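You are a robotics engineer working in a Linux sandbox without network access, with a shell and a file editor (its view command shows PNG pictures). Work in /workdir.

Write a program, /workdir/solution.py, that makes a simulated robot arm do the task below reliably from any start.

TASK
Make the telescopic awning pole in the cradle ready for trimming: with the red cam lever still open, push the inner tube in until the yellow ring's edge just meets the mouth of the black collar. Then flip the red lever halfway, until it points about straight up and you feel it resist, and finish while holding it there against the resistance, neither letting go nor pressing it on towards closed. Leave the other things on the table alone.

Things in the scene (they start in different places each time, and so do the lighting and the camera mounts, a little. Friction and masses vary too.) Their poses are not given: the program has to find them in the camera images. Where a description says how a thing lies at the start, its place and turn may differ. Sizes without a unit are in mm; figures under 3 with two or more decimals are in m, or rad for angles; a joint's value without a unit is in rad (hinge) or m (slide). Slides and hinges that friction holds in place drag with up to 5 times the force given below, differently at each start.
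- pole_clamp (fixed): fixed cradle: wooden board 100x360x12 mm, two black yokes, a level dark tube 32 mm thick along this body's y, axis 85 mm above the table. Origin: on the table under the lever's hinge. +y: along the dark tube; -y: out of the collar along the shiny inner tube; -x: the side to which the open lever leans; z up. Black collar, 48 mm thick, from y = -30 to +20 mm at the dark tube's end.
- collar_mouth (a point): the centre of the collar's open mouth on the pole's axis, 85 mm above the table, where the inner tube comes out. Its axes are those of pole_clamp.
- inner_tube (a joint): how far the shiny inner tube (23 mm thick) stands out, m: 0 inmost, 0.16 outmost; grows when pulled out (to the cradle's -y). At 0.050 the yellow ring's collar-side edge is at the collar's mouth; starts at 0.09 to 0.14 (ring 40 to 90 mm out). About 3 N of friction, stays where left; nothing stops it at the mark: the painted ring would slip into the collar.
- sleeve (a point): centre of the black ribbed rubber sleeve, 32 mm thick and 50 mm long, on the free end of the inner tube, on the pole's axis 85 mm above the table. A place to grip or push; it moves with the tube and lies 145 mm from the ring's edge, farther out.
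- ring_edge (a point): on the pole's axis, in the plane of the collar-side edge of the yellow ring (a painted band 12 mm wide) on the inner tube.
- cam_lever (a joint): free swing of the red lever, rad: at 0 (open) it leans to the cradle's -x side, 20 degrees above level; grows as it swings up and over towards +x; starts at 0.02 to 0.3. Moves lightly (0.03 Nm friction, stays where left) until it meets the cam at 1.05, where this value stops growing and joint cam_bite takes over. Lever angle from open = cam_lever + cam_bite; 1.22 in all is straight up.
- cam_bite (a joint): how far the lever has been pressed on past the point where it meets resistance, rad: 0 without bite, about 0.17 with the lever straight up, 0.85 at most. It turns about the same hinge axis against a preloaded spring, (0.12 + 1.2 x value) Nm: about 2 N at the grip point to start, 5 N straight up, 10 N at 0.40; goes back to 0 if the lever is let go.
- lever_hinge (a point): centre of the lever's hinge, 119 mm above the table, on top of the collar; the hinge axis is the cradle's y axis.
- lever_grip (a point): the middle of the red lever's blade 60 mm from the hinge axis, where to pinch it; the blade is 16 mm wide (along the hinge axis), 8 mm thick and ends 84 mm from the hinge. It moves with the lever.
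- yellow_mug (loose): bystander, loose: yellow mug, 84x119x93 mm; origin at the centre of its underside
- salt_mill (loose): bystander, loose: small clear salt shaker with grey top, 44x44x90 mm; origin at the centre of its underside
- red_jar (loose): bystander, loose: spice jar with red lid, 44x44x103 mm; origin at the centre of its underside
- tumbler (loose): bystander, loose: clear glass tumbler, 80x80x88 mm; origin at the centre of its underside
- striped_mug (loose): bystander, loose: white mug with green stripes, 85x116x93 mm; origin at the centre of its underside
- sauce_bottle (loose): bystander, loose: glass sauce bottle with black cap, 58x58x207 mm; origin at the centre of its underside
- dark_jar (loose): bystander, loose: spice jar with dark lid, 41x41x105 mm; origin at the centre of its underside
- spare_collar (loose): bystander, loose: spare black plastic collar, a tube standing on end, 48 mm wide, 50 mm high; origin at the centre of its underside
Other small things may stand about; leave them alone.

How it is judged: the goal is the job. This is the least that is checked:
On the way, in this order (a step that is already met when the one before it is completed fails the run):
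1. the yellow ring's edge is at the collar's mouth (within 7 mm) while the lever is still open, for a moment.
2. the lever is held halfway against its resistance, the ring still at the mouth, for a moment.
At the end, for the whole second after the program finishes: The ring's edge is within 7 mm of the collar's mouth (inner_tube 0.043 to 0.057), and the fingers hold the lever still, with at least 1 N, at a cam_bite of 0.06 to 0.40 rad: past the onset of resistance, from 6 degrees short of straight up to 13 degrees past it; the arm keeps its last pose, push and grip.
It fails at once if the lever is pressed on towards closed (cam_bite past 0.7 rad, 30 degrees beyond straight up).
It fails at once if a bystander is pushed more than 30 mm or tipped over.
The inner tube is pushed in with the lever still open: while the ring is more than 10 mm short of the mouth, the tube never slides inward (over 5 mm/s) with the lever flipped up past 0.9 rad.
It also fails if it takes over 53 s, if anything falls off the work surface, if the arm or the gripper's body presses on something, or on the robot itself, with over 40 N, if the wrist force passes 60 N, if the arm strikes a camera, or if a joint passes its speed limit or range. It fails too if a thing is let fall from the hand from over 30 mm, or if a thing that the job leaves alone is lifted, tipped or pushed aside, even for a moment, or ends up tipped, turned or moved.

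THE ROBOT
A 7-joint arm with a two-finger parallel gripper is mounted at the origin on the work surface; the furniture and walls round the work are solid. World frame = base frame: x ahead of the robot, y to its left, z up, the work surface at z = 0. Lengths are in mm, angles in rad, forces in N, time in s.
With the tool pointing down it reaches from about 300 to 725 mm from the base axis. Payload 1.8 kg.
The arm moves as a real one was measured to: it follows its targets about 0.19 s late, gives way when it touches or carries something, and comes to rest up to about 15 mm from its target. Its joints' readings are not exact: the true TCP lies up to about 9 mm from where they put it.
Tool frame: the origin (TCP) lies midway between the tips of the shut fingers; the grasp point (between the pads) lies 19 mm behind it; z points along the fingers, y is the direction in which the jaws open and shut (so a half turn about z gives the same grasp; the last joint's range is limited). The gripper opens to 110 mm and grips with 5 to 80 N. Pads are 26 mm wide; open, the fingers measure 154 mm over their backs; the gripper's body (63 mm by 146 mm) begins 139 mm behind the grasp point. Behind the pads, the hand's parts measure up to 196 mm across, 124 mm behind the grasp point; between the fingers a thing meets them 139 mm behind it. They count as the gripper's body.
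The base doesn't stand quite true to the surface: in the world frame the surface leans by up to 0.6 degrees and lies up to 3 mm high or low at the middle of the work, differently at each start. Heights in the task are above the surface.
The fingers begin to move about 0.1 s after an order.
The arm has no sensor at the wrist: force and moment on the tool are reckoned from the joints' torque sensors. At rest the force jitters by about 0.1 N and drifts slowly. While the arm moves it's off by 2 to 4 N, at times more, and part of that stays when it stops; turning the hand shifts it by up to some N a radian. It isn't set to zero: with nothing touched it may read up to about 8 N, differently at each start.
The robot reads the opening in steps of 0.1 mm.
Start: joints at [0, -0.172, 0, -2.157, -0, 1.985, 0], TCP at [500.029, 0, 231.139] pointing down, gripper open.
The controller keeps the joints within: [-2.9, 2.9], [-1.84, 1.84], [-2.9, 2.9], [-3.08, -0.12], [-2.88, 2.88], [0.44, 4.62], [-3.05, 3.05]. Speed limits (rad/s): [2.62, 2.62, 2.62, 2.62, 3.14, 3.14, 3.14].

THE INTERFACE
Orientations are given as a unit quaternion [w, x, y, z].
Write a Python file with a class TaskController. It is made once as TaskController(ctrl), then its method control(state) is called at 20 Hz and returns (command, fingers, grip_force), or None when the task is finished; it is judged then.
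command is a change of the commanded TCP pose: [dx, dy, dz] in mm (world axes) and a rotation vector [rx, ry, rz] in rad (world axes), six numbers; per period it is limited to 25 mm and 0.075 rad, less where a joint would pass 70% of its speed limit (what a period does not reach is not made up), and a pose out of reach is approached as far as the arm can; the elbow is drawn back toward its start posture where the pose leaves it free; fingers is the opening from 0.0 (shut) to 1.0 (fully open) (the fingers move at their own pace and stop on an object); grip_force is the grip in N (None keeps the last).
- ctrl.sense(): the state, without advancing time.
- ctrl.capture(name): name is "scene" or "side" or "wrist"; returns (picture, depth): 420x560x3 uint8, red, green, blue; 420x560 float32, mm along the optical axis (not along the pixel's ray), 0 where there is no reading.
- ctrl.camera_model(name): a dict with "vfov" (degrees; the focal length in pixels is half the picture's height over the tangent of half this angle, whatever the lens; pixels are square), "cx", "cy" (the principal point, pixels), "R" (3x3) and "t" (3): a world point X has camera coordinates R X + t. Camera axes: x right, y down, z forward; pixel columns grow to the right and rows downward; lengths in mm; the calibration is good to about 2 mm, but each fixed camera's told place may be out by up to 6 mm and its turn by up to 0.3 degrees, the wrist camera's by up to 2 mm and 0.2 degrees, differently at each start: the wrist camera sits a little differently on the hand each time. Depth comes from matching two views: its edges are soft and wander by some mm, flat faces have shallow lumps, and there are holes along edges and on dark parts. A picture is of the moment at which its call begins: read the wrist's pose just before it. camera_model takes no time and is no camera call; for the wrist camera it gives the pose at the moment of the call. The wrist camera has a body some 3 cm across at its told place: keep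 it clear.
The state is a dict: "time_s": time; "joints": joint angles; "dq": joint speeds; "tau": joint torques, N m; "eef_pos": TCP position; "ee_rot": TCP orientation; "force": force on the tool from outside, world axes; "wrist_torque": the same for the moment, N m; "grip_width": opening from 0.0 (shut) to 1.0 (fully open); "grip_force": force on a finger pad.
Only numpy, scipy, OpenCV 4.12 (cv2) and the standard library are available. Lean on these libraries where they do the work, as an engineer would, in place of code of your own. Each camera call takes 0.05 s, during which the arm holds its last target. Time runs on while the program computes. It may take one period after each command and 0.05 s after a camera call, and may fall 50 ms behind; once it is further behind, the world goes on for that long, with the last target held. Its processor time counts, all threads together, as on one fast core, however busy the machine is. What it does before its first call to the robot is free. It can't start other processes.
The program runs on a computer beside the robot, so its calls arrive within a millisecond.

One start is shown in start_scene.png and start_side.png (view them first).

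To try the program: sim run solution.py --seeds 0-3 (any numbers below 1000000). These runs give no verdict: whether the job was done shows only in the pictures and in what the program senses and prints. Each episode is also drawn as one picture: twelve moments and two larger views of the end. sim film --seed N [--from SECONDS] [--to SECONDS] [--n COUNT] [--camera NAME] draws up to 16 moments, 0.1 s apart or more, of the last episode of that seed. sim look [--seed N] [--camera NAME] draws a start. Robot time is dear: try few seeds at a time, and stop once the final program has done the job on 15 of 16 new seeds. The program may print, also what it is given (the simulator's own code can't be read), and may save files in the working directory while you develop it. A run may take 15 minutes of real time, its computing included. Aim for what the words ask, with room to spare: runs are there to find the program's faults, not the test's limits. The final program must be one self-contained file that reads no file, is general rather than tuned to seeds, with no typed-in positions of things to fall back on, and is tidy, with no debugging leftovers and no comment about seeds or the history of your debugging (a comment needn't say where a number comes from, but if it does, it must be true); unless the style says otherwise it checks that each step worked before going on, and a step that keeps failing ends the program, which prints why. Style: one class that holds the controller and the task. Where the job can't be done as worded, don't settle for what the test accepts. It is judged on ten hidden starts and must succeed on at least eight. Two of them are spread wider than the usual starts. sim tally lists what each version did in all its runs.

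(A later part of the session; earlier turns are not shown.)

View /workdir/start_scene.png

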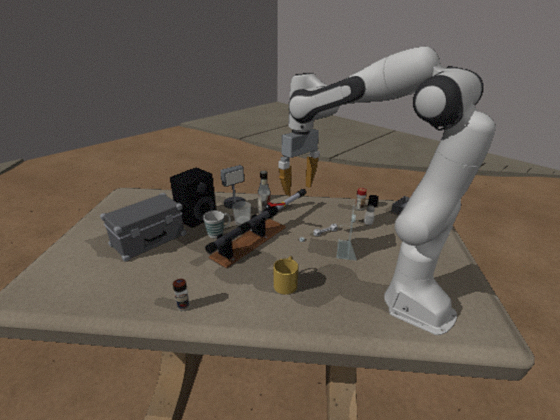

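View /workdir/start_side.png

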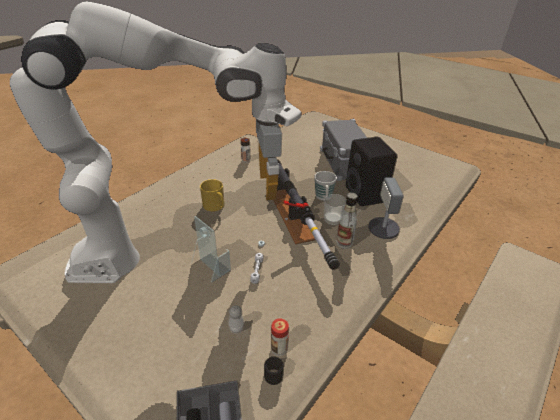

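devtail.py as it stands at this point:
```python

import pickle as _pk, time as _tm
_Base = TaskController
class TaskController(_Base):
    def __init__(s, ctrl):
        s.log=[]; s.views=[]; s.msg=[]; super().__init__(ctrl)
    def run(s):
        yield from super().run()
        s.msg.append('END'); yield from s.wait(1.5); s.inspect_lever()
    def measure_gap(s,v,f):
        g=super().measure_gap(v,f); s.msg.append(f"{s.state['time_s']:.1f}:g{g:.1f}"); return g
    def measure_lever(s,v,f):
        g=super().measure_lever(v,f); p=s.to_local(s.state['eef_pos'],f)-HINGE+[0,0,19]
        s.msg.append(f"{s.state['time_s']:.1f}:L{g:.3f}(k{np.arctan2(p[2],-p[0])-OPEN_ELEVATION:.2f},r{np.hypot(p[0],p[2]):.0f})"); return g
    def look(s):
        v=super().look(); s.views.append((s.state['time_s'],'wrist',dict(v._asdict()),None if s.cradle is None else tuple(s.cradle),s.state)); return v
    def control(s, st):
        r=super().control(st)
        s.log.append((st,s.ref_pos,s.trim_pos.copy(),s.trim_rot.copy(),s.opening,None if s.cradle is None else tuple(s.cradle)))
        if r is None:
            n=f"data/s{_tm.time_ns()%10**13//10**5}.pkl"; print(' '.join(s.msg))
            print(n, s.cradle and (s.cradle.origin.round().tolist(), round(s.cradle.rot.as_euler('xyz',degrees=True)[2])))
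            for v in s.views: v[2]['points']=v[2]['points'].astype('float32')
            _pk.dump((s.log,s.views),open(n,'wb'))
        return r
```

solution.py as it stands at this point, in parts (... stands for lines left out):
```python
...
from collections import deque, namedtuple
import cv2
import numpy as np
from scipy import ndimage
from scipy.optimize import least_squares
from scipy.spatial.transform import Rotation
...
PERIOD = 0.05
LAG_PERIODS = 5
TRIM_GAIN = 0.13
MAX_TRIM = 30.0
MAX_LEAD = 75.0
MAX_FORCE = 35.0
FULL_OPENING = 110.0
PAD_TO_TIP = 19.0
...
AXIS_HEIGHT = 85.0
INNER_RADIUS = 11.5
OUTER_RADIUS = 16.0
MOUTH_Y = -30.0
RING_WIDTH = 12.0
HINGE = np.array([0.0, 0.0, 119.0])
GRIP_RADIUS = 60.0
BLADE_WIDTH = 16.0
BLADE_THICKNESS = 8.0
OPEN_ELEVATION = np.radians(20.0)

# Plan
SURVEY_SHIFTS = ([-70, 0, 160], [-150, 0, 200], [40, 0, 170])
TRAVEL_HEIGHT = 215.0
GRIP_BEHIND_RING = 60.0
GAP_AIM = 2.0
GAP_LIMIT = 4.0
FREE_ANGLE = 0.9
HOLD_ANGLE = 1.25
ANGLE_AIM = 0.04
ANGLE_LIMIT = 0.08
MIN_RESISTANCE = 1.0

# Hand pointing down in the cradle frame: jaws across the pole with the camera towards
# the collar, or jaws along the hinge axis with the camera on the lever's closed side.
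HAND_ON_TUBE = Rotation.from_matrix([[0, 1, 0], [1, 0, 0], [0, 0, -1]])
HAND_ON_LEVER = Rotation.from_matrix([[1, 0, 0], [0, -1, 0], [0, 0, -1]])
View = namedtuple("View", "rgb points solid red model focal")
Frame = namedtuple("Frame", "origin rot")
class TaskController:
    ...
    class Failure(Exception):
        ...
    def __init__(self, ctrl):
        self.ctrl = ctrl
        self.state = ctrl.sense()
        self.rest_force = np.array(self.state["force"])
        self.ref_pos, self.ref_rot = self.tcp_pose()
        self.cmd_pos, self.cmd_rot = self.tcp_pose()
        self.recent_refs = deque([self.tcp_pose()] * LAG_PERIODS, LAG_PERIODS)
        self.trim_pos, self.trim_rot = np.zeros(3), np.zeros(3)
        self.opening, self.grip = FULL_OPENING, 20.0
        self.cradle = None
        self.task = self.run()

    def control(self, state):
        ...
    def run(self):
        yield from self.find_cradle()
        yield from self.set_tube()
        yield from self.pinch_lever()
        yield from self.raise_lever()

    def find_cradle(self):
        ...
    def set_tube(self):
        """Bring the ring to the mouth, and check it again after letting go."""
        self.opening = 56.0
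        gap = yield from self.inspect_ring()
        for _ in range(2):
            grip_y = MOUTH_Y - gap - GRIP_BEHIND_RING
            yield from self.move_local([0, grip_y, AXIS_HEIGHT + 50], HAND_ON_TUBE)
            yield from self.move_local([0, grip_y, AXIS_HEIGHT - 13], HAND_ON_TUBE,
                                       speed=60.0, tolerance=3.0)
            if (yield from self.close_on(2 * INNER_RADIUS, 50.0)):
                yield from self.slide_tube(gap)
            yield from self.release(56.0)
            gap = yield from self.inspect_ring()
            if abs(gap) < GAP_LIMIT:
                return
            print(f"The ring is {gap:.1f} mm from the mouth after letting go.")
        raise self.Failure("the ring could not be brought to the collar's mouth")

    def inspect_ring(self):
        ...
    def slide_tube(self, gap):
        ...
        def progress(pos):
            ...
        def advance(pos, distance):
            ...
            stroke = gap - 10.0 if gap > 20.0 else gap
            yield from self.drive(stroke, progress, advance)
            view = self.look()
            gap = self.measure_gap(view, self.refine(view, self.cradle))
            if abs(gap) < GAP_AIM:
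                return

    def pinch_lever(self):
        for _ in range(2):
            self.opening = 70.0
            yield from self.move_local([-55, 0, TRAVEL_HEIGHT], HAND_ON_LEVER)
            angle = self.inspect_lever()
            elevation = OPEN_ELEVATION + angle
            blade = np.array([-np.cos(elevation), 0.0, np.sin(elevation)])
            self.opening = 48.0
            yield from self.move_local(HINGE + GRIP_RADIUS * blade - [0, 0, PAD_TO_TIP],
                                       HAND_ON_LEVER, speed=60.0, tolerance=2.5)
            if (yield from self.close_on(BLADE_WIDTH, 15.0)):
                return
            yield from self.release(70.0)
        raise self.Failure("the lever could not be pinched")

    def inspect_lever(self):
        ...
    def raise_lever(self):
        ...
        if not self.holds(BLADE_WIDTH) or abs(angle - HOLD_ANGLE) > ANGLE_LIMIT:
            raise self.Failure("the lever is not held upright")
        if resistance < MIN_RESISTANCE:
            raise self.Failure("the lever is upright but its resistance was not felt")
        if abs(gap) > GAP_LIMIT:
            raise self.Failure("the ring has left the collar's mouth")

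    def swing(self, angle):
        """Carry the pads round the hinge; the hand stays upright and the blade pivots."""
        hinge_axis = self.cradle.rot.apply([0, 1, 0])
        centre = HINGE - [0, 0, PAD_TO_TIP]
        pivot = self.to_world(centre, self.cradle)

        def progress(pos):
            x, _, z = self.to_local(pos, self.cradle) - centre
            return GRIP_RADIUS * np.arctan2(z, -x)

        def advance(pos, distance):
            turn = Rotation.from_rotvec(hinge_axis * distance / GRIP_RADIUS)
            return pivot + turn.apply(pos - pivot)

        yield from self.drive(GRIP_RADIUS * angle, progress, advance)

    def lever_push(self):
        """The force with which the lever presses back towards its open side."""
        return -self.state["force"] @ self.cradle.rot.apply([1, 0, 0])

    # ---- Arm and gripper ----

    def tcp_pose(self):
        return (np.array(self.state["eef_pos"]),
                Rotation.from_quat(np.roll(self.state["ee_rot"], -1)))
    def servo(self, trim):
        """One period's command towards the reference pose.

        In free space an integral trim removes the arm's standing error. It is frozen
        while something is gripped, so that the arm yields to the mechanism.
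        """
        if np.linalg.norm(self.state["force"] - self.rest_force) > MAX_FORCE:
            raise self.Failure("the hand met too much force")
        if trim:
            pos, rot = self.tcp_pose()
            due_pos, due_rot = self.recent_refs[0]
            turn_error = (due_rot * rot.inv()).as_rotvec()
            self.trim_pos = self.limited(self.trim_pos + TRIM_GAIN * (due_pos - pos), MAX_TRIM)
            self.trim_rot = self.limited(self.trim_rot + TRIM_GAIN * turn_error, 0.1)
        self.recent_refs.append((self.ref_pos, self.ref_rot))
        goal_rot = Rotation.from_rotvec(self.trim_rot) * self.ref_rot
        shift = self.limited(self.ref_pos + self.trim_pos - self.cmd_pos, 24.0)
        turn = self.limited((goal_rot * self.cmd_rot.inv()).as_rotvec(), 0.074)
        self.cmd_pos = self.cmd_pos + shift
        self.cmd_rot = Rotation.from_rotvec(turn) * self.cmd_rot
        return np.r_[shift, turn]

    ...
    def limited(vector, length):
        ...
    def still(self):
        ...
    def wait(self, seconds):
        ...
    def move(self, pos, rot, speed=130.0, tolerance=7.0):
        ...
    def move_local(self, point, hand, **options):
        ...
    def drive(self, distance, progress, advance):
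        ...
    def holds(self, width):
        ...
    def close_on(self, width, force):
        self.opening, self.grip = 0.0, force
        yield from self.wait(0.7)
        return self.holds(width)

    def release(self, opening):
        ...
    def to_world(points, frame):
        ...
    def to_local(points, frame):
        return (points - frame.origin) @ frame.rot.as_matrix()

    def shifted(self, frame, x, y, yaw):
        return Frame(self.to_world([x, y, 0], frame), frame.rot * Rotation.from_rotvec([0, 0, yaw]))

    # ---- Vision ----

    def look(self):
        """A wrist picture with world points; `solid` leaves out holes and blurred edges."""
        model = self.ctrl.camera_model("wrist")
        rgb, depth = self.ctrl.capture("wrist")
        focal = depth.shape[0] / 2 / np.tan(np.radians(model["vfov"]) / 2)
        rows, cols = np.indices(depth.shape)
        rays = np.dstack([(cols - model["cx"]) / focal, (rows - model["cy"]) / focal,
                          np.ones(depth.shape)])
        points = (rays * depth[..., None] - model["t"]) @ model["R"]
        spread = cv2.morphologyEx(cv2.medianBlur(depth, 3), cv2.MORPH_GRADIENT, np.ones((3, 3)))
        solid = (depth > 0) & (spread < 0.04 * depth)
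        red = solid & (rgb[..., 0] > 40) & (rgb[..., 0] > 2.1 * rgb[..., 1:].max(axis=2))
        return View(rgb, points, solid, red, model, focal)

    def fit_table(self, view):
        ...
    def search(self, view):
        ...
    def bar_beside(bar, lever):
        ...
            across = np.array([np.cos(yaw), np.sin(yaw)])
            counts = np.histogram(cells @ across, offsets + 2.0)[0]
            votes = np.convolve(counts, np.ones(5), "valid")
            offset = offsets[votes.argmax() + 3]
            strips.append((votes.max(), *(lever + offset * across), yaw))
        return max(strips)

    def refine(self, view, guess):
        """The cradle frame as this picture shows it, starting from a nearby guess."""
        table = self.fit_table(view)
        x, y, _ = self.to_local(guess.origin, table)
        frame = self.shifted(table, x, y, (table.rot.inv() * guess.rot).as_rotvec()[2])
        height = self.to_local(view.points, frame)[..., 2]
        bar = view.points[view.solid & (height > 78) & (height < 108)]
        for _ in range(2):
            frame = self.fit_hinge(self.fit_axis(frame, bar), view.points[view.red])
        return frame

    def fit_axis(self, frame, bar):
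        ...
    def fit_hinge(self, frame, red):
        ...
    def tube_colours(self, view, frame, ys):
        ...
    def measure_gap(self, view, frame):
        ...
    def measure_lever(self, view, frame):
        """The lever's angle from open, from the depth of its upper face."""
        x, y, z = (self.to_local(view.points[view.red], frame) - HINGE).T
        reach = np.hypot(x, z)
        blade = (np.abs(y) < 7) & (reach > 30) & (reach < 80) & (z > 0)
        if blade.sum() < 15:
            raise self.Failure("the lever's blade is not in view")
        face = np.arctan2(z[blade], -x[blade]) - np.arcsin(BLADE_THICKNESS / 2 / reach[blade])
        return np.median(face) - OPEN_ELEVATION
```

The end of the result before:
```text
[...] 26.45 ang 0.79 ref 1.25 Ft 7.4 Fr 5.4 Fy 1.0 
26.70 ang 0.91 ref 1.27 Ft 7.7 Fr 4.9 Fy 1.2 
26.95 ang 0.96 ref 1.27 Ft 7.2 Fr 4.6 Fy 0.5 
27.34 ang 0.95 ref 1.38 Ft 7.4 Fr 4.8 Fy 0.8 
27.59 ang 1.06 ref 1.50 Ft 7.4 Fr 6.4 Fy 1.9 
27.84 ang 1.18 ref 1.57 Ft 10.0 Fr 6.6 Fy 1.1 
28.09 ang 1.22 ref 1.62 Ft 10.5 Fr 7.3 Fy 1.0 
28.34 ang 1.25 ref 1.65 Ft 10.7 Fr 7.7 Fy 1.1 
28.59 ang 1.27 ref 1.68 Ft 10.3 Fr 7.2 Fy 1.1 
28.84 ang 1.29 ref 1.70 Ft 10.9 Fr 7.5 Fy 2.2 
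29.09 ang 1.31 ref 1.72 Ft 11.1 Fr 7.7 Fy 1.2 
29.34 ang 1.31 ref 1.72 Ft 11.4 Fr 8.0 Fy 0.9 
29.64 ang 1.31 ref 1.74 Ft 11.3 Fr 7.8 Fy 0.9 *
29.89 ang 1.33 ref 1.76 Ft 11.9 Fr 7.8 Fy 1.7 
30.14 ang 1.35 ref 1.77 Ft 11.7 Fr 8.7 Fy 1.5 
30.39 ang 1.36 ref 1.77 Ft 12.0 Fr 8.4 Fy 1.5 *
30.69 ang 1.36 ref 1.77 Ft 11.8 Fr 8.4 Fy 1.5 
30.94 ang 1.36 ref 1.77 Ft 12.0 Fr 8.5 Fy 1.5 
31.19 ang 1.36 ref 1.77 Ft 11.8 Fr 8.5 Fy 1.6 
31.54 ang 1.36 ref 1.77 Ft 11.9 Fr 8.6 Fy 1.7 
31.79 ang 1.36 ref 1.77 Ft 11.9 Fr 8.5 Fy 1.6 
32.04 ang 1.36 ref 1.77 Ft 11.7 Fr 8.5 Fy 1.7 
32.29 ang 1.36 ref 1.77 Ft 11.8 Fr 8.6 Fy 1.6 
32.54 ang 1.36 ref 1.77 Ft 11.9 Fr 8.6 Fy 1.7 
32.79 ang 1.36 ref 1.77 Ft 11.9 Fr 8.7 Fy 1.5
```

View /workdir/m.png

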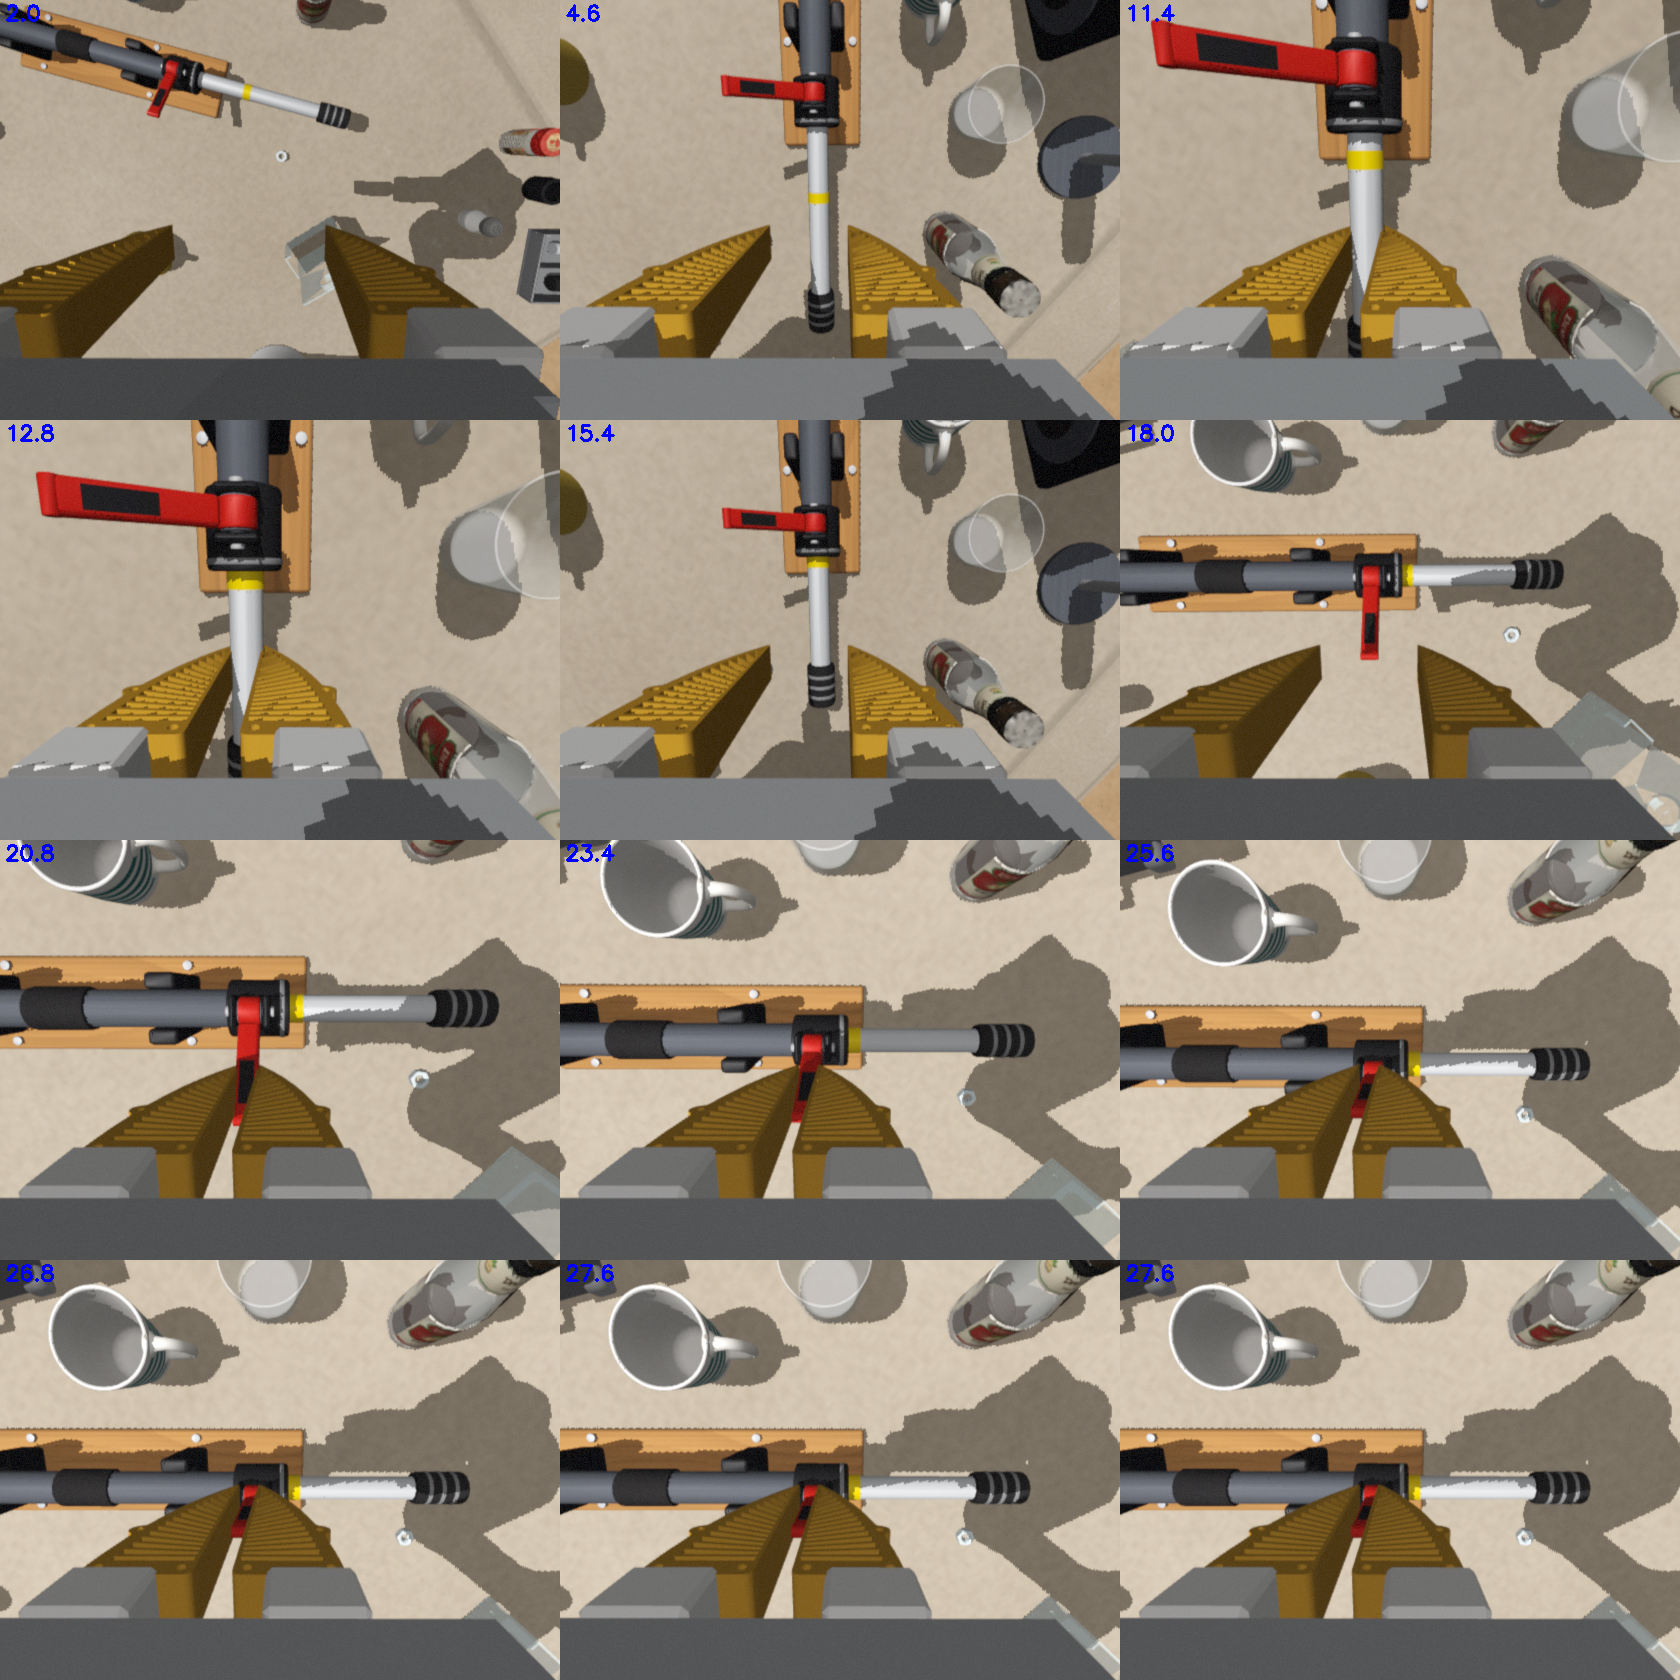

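```bash
cd /workdir; python3 - <<'E'
s=open('solution.py').read()
a=s.index("    def pinch_lever(self):"); b=s.index("    def swing(self, angle):")
s=s[:a]+'''    def lift_lever(self):
        """Swing the lever up to just before the cam; returns the force that this took.

        The blade creeps towards the pads' edge as it pivots, so it is let go here, where
        it stays put, to be pinched afresh for the press against the cam.
        """
        self.opening = 70.0
        yield from self.move_local([-55, 0, TRAVEL_HEIGHT], HAND_ON_LEVER)
        angle = yield from self.pinch_lever()
        yield from self.swing(FREE_ANGLE - angle)
        angle = self.inspect_lever(pinched=True)
        free_push = self.lever_push(angle)
        yield from self.release(48.0)
        if angle < FREE_ANGLE - 0.3:
            raise self.Failure("the lever did not come up with the fingers")
        return free_push

    def hold_lever(self, free_push):
        """Press the lever on against the cam until it is upright, and keep it there."""
        angle = yield from self.pinch_lever()
        for _ in range(4):
            yield from self.swing(HOLD_ANGLE - angle)
            angle = self.inspect_lever(pinched=True)
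            if abs(angle - HOLD_ANGLE) < ANGLE_AIM or not self.holds(BLADE_WIDTH):
                break
        self.grip = 30.0
        yield from self.wait(0.8)
        angle = self.inspect_lever(pinched=True)
        resistance = self.lever_push(angle) - free_push
        print(f"The lever is at {angle:.2f} rad and resists {resistance:.1f} N more "
              "than before the cam.")
        if not self.holds(BLADE_WIDTH) or abs(angle - HOLD_ANGLE) > ANGLE_LIMIT:
            raise self.Failure("the lever is not held upright")
        if resistance < MIN_RESISTANCE:
            raise self.Failure("the lever is held upright but the cam was not clearly felt")

    def pinch_lever(self):
        """Pinch the blade across its width; returns the lever's angle."""
        for _ in range(2):
            elevation = OPEN_ELEVATION + self.inspect_lever(pinched=False)
            blade = np.array([-np.cos(elevation), 0.0, np.sin(elevation)])
            self.opening = 48.0
            yield from self.move_local(HINGE + GRIP_RADIUS * blade - [0, 0, PAD_TO_TIP],
                                       HAND_ON_LEVER, speed=60.0, tolerance=2.5)
            if (yield from self.close_on(BLADE_WIDTH, 15.0)):
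                return self.inspect_lever(pinched=True)
            yield from self.release(70.0)
        raise self.Failure("the lever could not be pinched")

    def inspect_lever(self, pinched):
        view = self.look()
        self.cradle = self.refine(view, self.cradle, root_hidden=pinched)
        return self.measure_lever(view, self.cradle)

'''+s[b:]
s=s.replace('''        yield from self.pinch_lever()
        yield from self.raise_lever()
''','''        free_push = yield from self.lift_lever()
        yield from self.hold_lever(free_push)
''')
s=s.replace('''    def lever_push(self):
        """The force with which the lever presses back towards its open side."""
        return -self.state["force"] @ self.cradle.rot.apply([1, 0, 0])
''','''    def lever_push(self, angle):
        """The force with which the pinched lever presses back along its arc."""
        elevation = OPEN_ELEVATION + angle
        onward = self.cradle.rot.apply([np.sin(elevation), 0.0, np.cos(elevation)])
        return (self.unloaded_force - self.state["force"]) @ onward
''')
s=s.replace('''        self.rest_force = np.array(self.state["force"])
''','''        self.unloaded_force = np.array(self.state["force"])
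''').replace("self.rest_force","self.unloaded_force")
s=s.replace('''        self.opening, self.grip = 0.0, force
''','''        self.unloaded_force = np.array(self.state["force"])
        self.opening, self.grip = 0.0, force
''')
s=s.replace('''    def refine(self, view, guess):
        """The cradle frame as this picture shows it, starting from a nearby guess."""''','''    def refine(self, view, guess, root_hidden=False):
        """The cradle frame as this picture shows it, starting from a nearby guess.

        Where the fingers may hide the lever's root, the guess's y is kept.
        """''')
s=s.replace('''            frame = self.fit_hinge(self.fit_axis(frame, bar), view.points[view.red])
''','''            frame = self.fit_axis(frame, bar)
            if not root_hidden:
                frame = self.fit_hinge(frame, view.points[view.red])
''')
s=s.replace("(np.abs(y) < 7) & (reach","(np.abs(y) < 12) & (reach").replace("([-70, 0, 160],","([-60, 0, 165],")
s=s.replace('''            if abs(gap) < GAP_LIMIT:
                return
            print(f"The ring is {gap:.1f} mm from the mouth after letting go.")
''','''            print(f"The ring is {gap:.1f} mm from the mouth.")
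            if abs(gap) < GAP_LIMIT:
                return
''')
open('solution.py','w').write(s)
E
sed -i 's/s.inspect_lever()/s.inspect_lever(True); s.measure_gap(s.look(),s.cradle)/' devtail.py
cat solution.py devtail.py > dev.py; sim run dev.py --seeds 2-5
```

```text
seed 2: ran (34.42 s, 0.52 s of it while the program computed)
  peaks (forces smoothed over 0.04 s; joint_speed as a share of its limit): {'wrist_N': 12.13, 'joint_speed': 0.41}
  printed:
    The ring is -0.5 mm from the mouth.
    The lever is at 1.24 rad and resists 3.1 N more than before the cam.
    2.0:L0.209(k0.83,r316) 2.0:g70.2 4.7:g69.8 11.4:g10.5 12.8:g-0.5 15.5:g-0.5 18.1:L0.216(k0.77,r125) 20.9:L0.219(k0.25,r59) 23.7:L0.851(k0.94,r59) 24.6:L0.834(k0.97,r58) 26.4:L0.835(k0.84,r61) 29.6:L1.207(k1.24,r61) 30.6:L1.244(k1.28,r61) 31.5:L1.242(k1.28,r61) END 33.0:L1.240(k1.28,r61) 33.0:g0.0
    data/s68204538.pkl ([608.0, 143.0, 5.0], -14)
seed 3: ran (36.76 s, 0.46 s of it while the program computed)
  peaks (forces smoothed over 0.04 s; joint_speed as a share of its limit): {'wrist_N': 12.6, 'joint_speed': 0.41}
  printed:
    The ring is -0.2 mm from the mouth.
    The lever is at 1.21 rad and resists 3.5 N more than before the cam.
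    2.0:L0.140(k1.07,r298) 2.0:g43.8 6.1:g45.2 13.6:g9.8 15.0:g-0.5 17.6:g-0.2 21.7:L0.139(k0.77,r126) 24.6:L0.131(k0.14,r60) 27.3:L0.912(k0.97,r59) 28.2:L0.866(k1.00,r57) 29.9:L0.868(k0.86,r61) 32.8:L1.213(k1.23,r60) 33.7:L1.211(k1.23,r60) END 35.2:L1.210(k1.23,r60) 35.2:g-0.2
    data/s68190974.pkl ([496.0, -31.0, 2.0], 2)
seed 4: ran (34.32 s, 0.62 s of it while the program computed)
  peaks (forces smoothed over 0.04 s; joint_speed as a share of its limit): {'wrist_N': 13.03, 'joint_speed': 0.41}
  printed:
    The ring is -0.8 mm from the mouth.
    The lever is at 1.21 rad and resists 3.9 N more than before the cam.
    2.0:L0.125(k0.77,r322) 2.0:g70.5 4.6:g70.2 11.9:g10.8 13.4:g-0.8 16.1:g-0.8 18.8:L0.124(k0.76,r126) 21.6:L0.127(k0.15,r59) 24.5:L0.885(k0.95,r59) 25.4:L0.848(k0.98,r57) 27.1:L0.851(k0.85,r61) 30.4:L1.216(k1.24,r60) 31.4:L1.214(k1.23,r60) END 32.9:L1.218(k1.23,r60) 32.9:g-0.5
    data/s68202029.pkl ([603.0, 39.0, 6.0], -18)
seed 5: ran (34.18 s, 0.83 s of it while the program computed)
  peaks (forces smoothed over 0.04 s; joint_speed as a share of its limit): {'wrist_N': 12.38, 'joint_speed': 0.4}
  printed:
    The ring is -0.2 mm from the mouth.
    The lever is at 1.21 rad and resists 4.9 N more than before the cam.
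    2.0:L0.120(k0.60,r359) 2.0:g42.5 5.1:g42.8 11.5:g10.2 13.0:g-0.5 15.7:g-0.2 18.3:L0.123(k0.76,r125) 21.2:L0.120(k0.15,r60) 24.1:L0.931(k0.99,r59) 25.0:L0.914(k1.08,r57) 26.8:L0.925(k0.90,r61) 30.2:L1.215(k1.20,r60) 31.0:L1.214(k1.20,r60) END 32.6:L1.217(k1.20,r60) 32.6:g-0.5
    data/s68192898.pkl ([655.0, 11.0, 4.0], -3)
seed 2 drawn, picture: /workdir/pics/film_14_2.png
seed 3 drawn, picture: /workdir/pics/film_14_3.png
seed 4 drawn, picture: /workdir/pics/film_14_4.png
seed 5 drawn, picture: /workdir/pics/film_14_5.png
4 run
```

```bash
cd /workdir; sim film --seed 5 --from 7 --to 33 --n 12 --camera side; awk 'length>100' solution.py; sed -n 60,215p solution.py
```

View /workdir/pics/film_14_5.png

```text
picture: /workdir/pics/part_0_5.png
        guesses = [self.bar_beside(bar, np.median(blob, axis=0)) for blob in blobs if len(blob) > 20]
    """The task is a generator that yields one arm command per control period."""

    class Failure(Exception):
        """A step did not work."""

    def __init__(self, ctrl):
        self.ctrl = ctrl
        self.state = ctrl.sense()
        self.unloaded_force = np.array(self.state["force"])
        self.ref_pos, self.ref_rot = self.tcp_pose()
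        self.cmd_pos, self.cmd_rot = self.tcp_pose()
        self.recent_refs = deque([self.tcp_pose()] * LAG_PERIODS, LAG_PERIODS)
        self.trim_pos, self.trim_rot = np.zeros(3), np.zeros(3)
        self.opening, self.grip = FULL_OPENING, 20.0
        self.cradle = None
        self.task = self.run()

    def control(self, state):
        self.state = state
        try:
            return next(self.task), self.opening / FULL_OPENING, self.grip
        except StopIteration:
            return None
        except self.Failure as failure:
            print(f"Stopped: {failure}.")
            return None

    # ---- The task ----

    def run(self):
        yield from self.find_cradle()
        yield from self.set_tube()
        free_push = yield from self.lift_lever()
        yield from self.hold_lever(free_push)

    def find_cradle(self):
        start, rot = self.tcp_pose()
        for shift in SURVEY_SHIFTS:
            yield from self.move(start + shift, rot)
            try:
                self.cradle = self.search(self.look())
                return
            except self.Failure as failure:
                print(f"Looking from elsewhere: {failure}.")
        raise self.Failure("the pole was not found")

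    def set_tube(self):
        """Bring the ring to the mouth, and check it again after letting go."""
        self.opening = 56.0
        gap = yield from self.inspect_ring()
        for _ in range(2):
            grip_y = MOUTH_Y - gap - GRIP_BEHIND_RING
            yield from self.move_local([0, grip_y, AXIS_HEIGHT + 50], HAND_ON_TUBE)
            yield from self.move_local([0, grip_y, AXIS_HEIGHT - 13], HAND_ON_TUBE,
                                       speed=60.0, tolerance=3.0)
            if (yield from self.close_on(2 * INNER_RADIUS, 50.0)):
                yield from self.slide_tube(gap)
            yield from self.release(56.0)
            gap = yield from self.inspect_ring()
            print(f"The ring is {gap:.1f} mm from the mouth.")
            if abs(gap) < GAP_LIMIT:
                return
        raise self.Failure("the ring could not be brought to the collar's mouth")

    def inspect_ring(self):
        yield from self.move_local([0, -105, TRAVEL_HEIGHT], HAND_ON_TUBE)
        view = self.look()
        self.cradle = self.refine(view, self.cradle)
        return self.measure_gap(view, self.cradle)

    def slide_tube(self, gap):
        """Slide the gripped tube in strokes, measuring the gap after each."""
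        axis = self.cradle.rot.apply([0, 1, 0])

        def progress(pos):
            return pos @ axis

        def advance(pos, distance):
            return pos + distance * axis

        for _ in range(4):
            stroke = gap - 10.0 if gap > 20.0 else gap
            yield from self.drive(stroke, progress, advance)
            view = self.look()
            gap = self.measure_gap(view, self.refine(view, self.cradle))
            if abs(gap) < GAP_AIM:
                return

    def lift_lever(self):
        """Swing the lever up to just before the cam; returns the force that this took.

        The blade creeps towards the pads' edge as it pivots, so it is let go here, where
        it stays put, to be pinched afresh for the press against the cam.
        """
        self.opening = 70.0
        yield from self.move_local([-55, 0, TRAVEL_HEIGHT], HAND_ON_LEVER)
        angle = yield from self.pinch_lever()
        yield from self.swing(FREE_ANGLE - angle)
        angle = self.inspect_lever(pinched=True)
        free_push = self.lever_push(angle)
        yield from self.release(48.0)
        if angle < FREE_ANGLE - 0.3:
            raise self.Failure("the lever did not come up with the fingers")
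        return free_push

    def hold_lever(self, free_push):
        """Press the lever on against the cam until it is upright, and keep it there."""
        angle = yield from self.pinch_lever()
        for _ in range(4):
            yield from self.swing(HOLD_ANGLE - angle)
            angle = self.inspect_lever(pinched=True)
            if abs(angle - HOLD_ANGLE) < ANGLE_AIM or not self.holds(BLADE_WIDTH):
                break
        self.grip = 30.0
        yield from self.wait(0.8)
        angle = self.inspect_lever(pinched=True)
        resistance = self.lever_push(angle) - free_push
        print(f"The lever is at {angle:.2f} rad and resists {resistance:.1f} N more "
              "than before the cam.")
        if not self.holds(BLADE_WIDTH) or abs(angle - HOLD_ANGLE) > ANGLE_LIMIT:
            raise self.Failure("the lever is not held upright")
        if resistance < MIN_RESISTANCE:
            raise self.Failure("the lever is held upright but the cam was not clearly felt")

    def pinch_lever(self):
        """Pinch the blade across its width; returns the lever's angle."""
        for _ in range(2):
            elevation = OPEN_ELEVATION + self.inspect_lever(pinched=False)
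            blade = np.array([-np.cos(elevation), 0.0, np.sin(elevation)])
            self.opening = 48.0
            yield from self.move_local(HINGE + GRIP_RADIUS * blade - [0, 0, PAD_TO_TIP],
                                       HAND_ON_LEVER, speed=60.0, tolerance=2.5)
            if (yield from self.close_on(BLADE_WIDTH, 15.0)):
                return self.inspect_lever(pinched=True)
            yield from self.release(70.0)
        raise self.Failure("the lever could not be pinched")

    def inspect_lever(self, pinched):
        view = self.look()
        self.cradle = self.refine(view, self.cradle, root_hidden=pinched)
        return self.measure_lever(view, self.cradle)

    def swing(self, angle):
        """Carry the pads round the hinge; the hand stays upright and the blade pivots."""
        hinge_axis = self.cradle.rot.apply([0, 1, 0])
        centre = HINGE - [0, 0, PAD_TO_TIP]
        pivot = self.to_world(centre, self.cradle)

        def progress(pos):
            x, _, z = self.to_local(pos, self.cradle) - centre
            return GRIP_RADIUS * np.arctan2(z, -x)

        def advance(pos, distance):
            turn = Rotation.from_rotvec(hinge_axis * distance / GRIP_RADIUS)
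            return pivot + turn.apply(pos - pivot)
```

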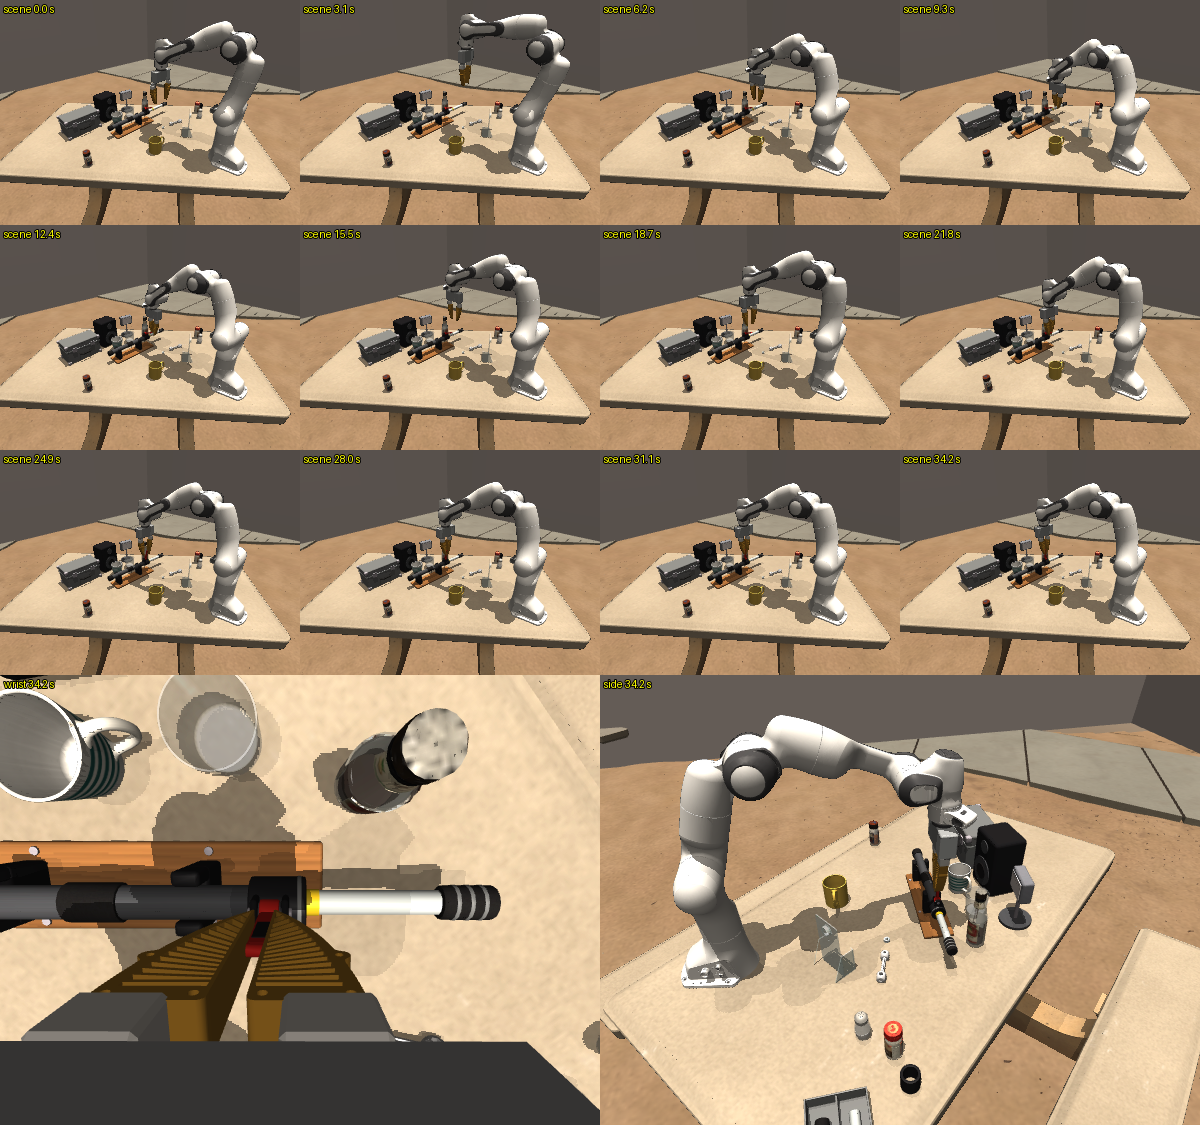

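```bash
cd /workdir; cat > an4.py <<'E'
import pickle,sys,numpy as np,cv2
from solution import *
log,views=pickle.load(open('data/s68192898.pkl','rb'))
T=TaskController.__new__(TaskController)
fr=Frame(*views[2][3]); out=[]
for i in (1,2):
    v=View(**views[i][2]); P=T.to_local(v.points,fr); I=np.full((700,800,3),(150,190,150),'uint8')
    m=v.solid&(P[...,1]>-190)&(P[...,1]<-40)
    for p,c in zip(P[m],v.rgb[m]): cv2.circle(I,(int(400+p[0]*2),int(700-p[2]*2)),1,[int(x) for x in c[::-1]],-1)
    for z in (100,200,300): cv2.line(I,(0,700-2*z),(800,700-2*z),(255,0,0))
    for x in (-100,0,100): cv2.line(I,(400+2*x,0),(400+2*x,700),(255,0,0))
    out.append(np.vstack([I,cv2.resize(v.rgb[...,::-1],(800,600))]))
cv2.imwrite('m.png',np.hstack(out))
print(min(T.to_local(l[0]['eef_pos'],fr)[2] for l in log))
E
python3 an4.py
```

View /workdir/m.png

View /workdir/pics/part_0_5.png

```text
71.80971858307598
```

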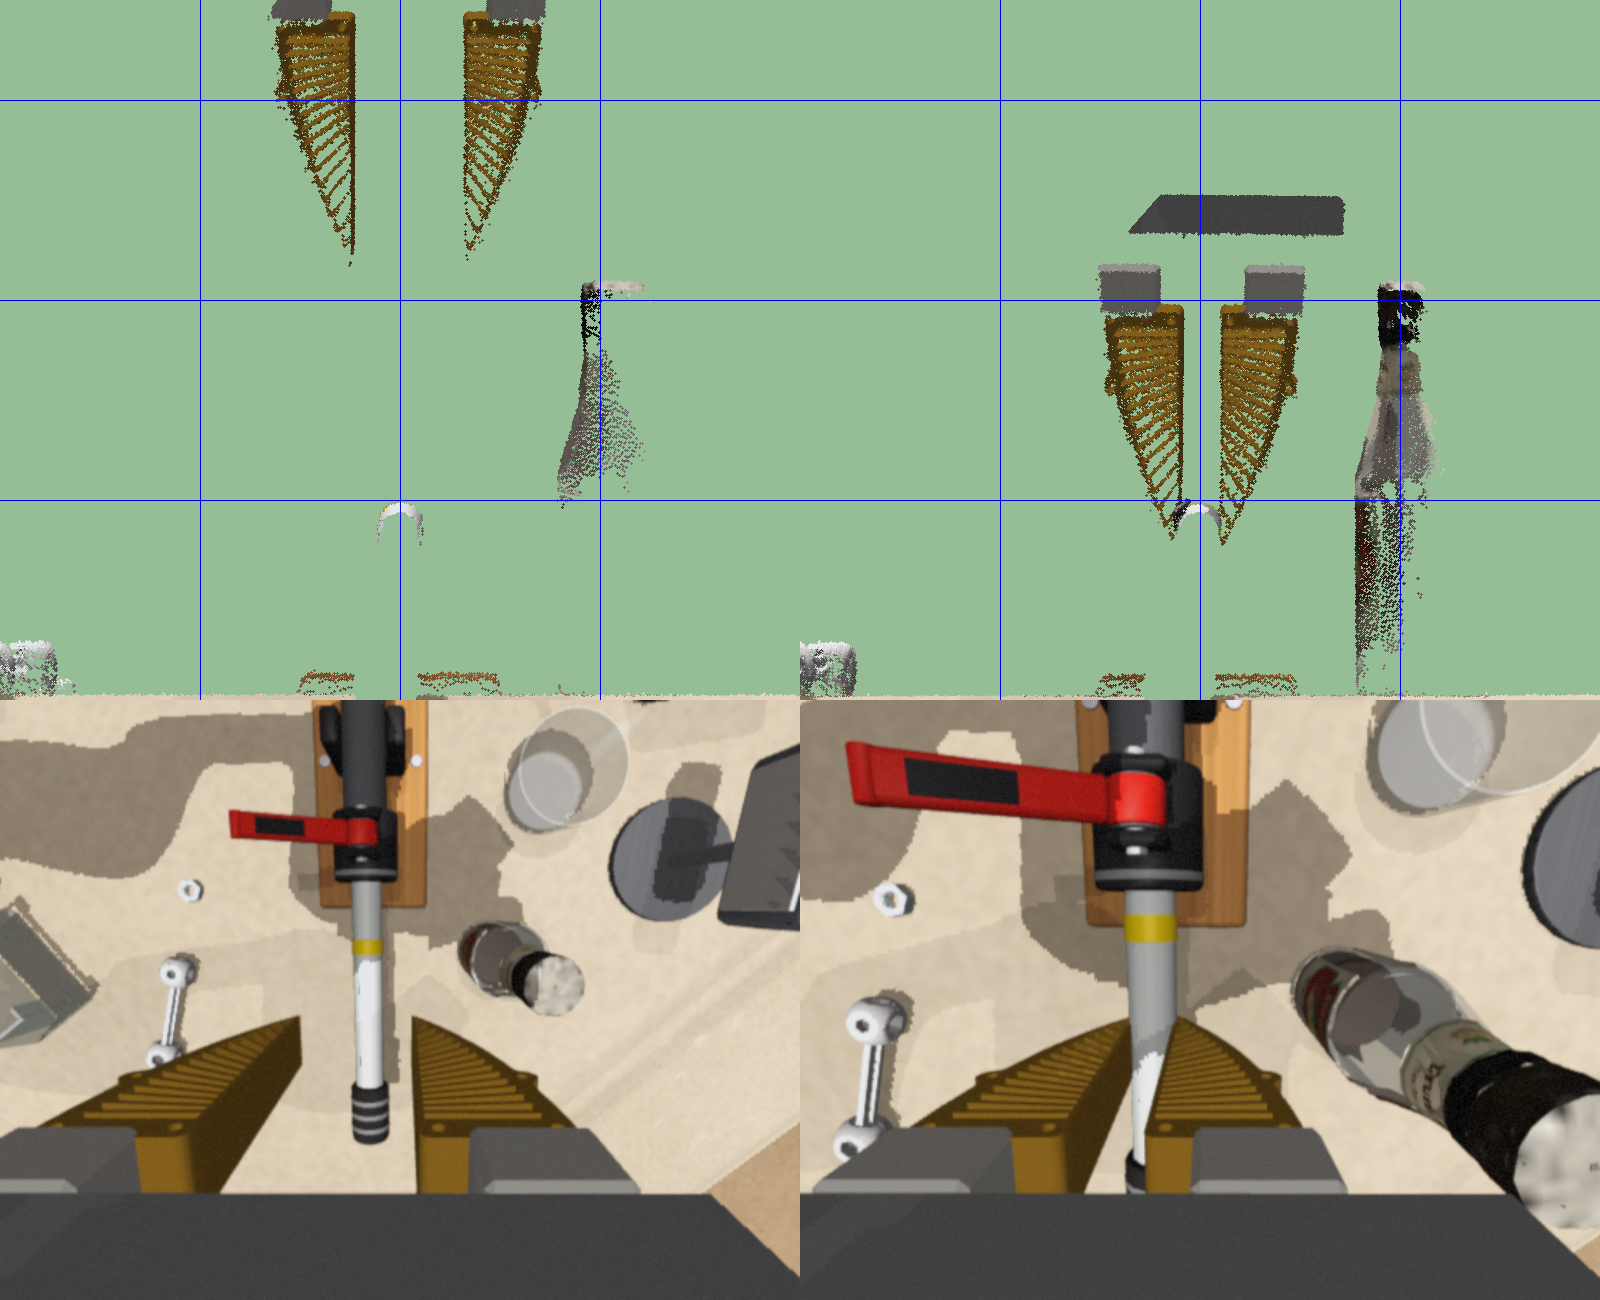

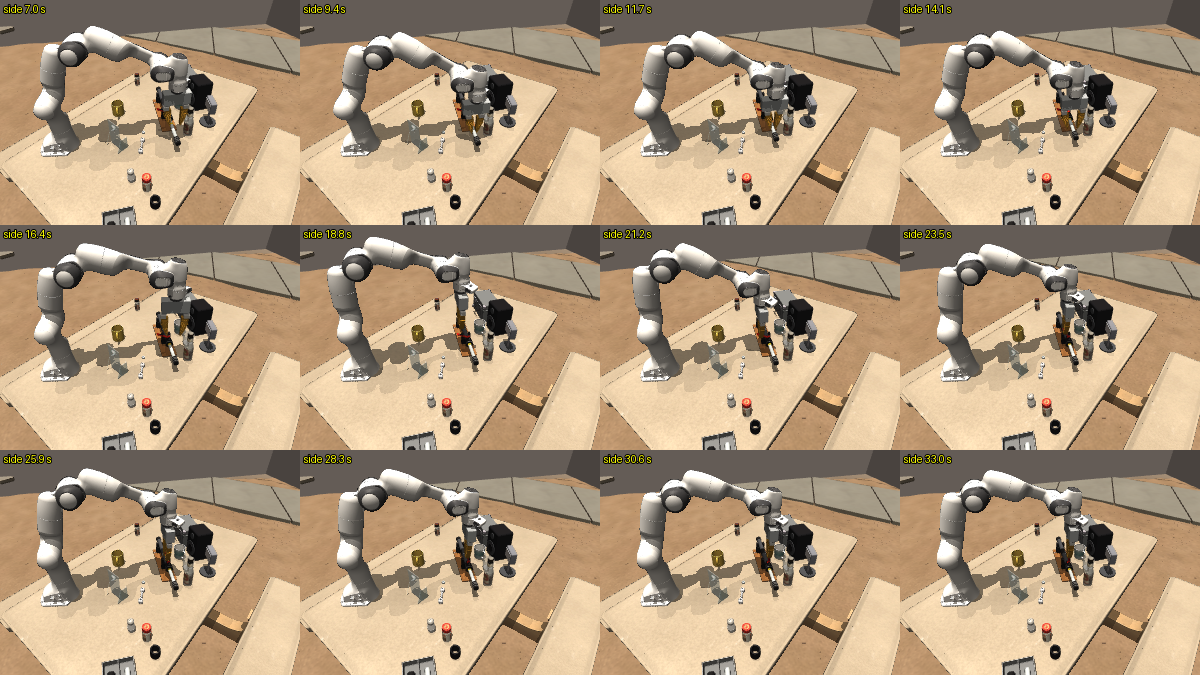

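```bash
cd /workdir; python3 - <<'E'
s=open('solution.py').read()
a=s.index("    def set_tube(self):"); b=s.index("    def inspect_ring(self):")
s=s[:a]+'''    def set_tube(self):
        """Bring the ring to the mouth, and check it again after letting go."""
        overview = self.look("side")
        self.opening = TUBE_OPENING
        gap = yield from self.inspect_ring()
        for _ in range(2):
            grip_y = MOUTH_Y - gap - GRIP_BEHIND_RING
            lean = self.clear_lean(overview, grip_y)
            on_axis, up = np.array([0, grip_y, AXIS_HEIGHT]), lean.apply([0, 0, 1])
            yield from self.move_local(on_axis + 50 * up, lean * HAND_ON_TUBE)
            yield from self.move_local(on_axis - 13 * up, lean * HAND_ON_TUBE,
                                       speed=60.0, tolerance=3.0)
            if (yield from self.close_on(2 * INNER_RADIUS, 50.0)):
                yield from self.slide_tube(gap)
            yield from self.release(TUBE_OPENING)
            gap = yield from self.inspect_ring()
            print(f"The ring is {gap:.1f} mm from the mouth.")
            if abs(gap) < GAP_LIMIT:
                return
        raise self.Failure("the ring could not be brought to the collar's mouth")

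    def clear_lean(self, view, grip_y):
        """The least turn of the hand about the pole that keeps it well off tall neighbours."""
        points = self.to_local(view.points[view.solid], self.cradle) - [0, 0, AXIS_HEIGHT]
        x, y, z = points.T
        beside = (y > grip_y - 50) & (y < MOUTH_Y - 15) & (np.abs(x) > 40) & (np.abs(x) < 200)
        neighbours = points[beside & (z > -25) & (z < 180)]
        leans = [Rotation.from_rotvec([0, angle, 0]) for angle in LEANS]
        if len(neighbours) <= STRAY_POINTS:
            return leans[0]

        def clearance(lean):
            across, _, up = lean.inv().apply(neighbours).T
            room = np.sort(np.abs(across) - np.interp(up, *HAND_OUTLINE))[STRAY_POINTS]
            return min(room, AMPLE_CLEARANCE)

        return max(leans, key=clearance)

'''+s[b:]
s=s.replace('''GRIP_BEHIND_RING = 60.0
''','''GRIP_BEHIND_RING = 60.0
TUBE_OPENING = 54.0
HAND_OUTLINE = ([-13, 70, 150], [28, 70, 74])  # heights above the gripped tube, half widths
LEANS = (0.0, -0.15, 0.15, -0.3, 0.3)
AMPLE_CLEARANCE = 35.0
STRAY_POINTS = 8
''')
s=s.replace('''    def look(self):
        """A wrist picture with''','''    def look(self, camera="wrist"):
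        """A picture with''').replace('camera_model("wrist")','camera_model(camera)').replace('capture("wrist")','capture(camera)')
s=s.replace('''        guesses = [self.bar_beside(bar, np.median(blob, axis=0)) for blob in blobs if len(blob) > 20]''','''        guesses = [self.bar_beside(bar, np.median(blob, axis=0))
                   for blob in blobs if len(blob) > 20]''')
open('solution.py','w').write(s)
d=open('devtail.py').read()
d=d.replace("def look(s):","def clear_lean(s,v,g):\n        r=super().clear_lean(v,g); s.msg.append(f'lean{r.as_rotvec()[1]:.2f}'); return r\n    def look(s,c='wrist'):").replace("super().look()","super().look(c)")
open('devtail.py','w').write(d)
E
cat solution.py devtail.py > dev.py; sim run dev.py --seeds 4-6
```

```text
seed 4: ran (33.95 s, 0.1 s of it while the program computed)
  peaks (forces smoothed over 0.04 s; joint_speed as a share of its limit): {'wrist_N': 13.17, 'joint_speed': 0.41}
  printed:
    The ring is -0.8 mm from the mouth.
    The lever is at 1.22 rad and resists 2.6 N more than before the cam.
    2.0:L0.125(k0.77,r322) 2.0:g70.5 4.6:g70.2 lean0.00 11.8:g10.8 13.2:g-0.5 15.8:g-0.8 18.4:L0.122(k0.76,r126) 21.2:L0.125(k0.15,r59) 24.1:L0.896(k0.96,r59) 24.9:L0.864(k1.00,r57) 26.7:L0.866(k0.87,r61) 30.1:L1.216(k1.24,r60) 30.9:L1.217(k1.24,r60) END 32.5:L1.219(k1.24,r60) 32.5:g-0.5
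    data/s69488211.pkl ([603.0, 39.0, 6.0], -18)
seed 5: ran (34.93 s, 0.17 s of it while the program computed)
  peaks (forces smoothed over 0.04 s; joint_speed as a share of its limit): {'wrist_N': 12.37, 'joint_speed': 0.4}
  printed:
    The ring is 0.0 mm from the mouth.
    The lever is at 1.22 rad and resists 3.0 N more than before the cam.
    2.0:L0.120(k0.60,r359) 2.0:g42.5 5.1:g43.0 lean-0.30 12.7:g10.2 13.9:g-0.2 16.9:g0.0 19.5:L0.121(k0.76,r125) 22.3:L0.119(k0.15,r60) 25.1:L0.926(k0.98,r59) 26.0:L0.907(k1.08,r57) 27.8:L0.914(k0.89,r62) 31.1:L1.219(k1.21,r61) 31.9:L1.220(k1.21,r61) END 33.5:L1.220(k1.21,r61) 33.5:g-0.5
    data/s69495283.pkl ([655.0, 11.0, 4.0], -3)
seed 6: ran (36.5 s, 0.15 s of it while the program computed)
  peaks (forces smoothed over 0.04 s; joint_speed as a share of its limit): {'wrist_N': 15.46, 'joint_speed': 0.4}
  printed:
    The ring is -1.0 mm from the mouth.
    The lever is at 1.24 rad and resists 5.2 N more than before the cam.
    2.0:L0.190(k1.12,r288) 2.0:g90.2 4.7:g89.5 lean0.00 12.7:g10.5 14.1:g-1.2 16.7:g-1.0 20.7:L0.189(k0.77,r125) 23.4:L0.190(k0.21,r59) 26.1:L0.913(k0.99,r58) 27.0:L0.883(k1.02,r57) 28.8:L0.888(k0.87,r61) 31.7:L1.203(k1.23,r60) 32.7:L1.239(k1.27,r60) 33.5:L1.240(k1.27,r60) END 35.1:L1.240(k1.27,r60) 35.1:g-0.5
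    data/s69534600.pkl ([471.0, 133.0, 9.0], 2)
seed 4 drawn, picture: /workdir/pics/film_17_4.png
seed 5 drawn, picture: /workdir/pics/film_17_5.png
seed 6 drawn, picture: /workdir/pics/film_17_6.png
3 run
```

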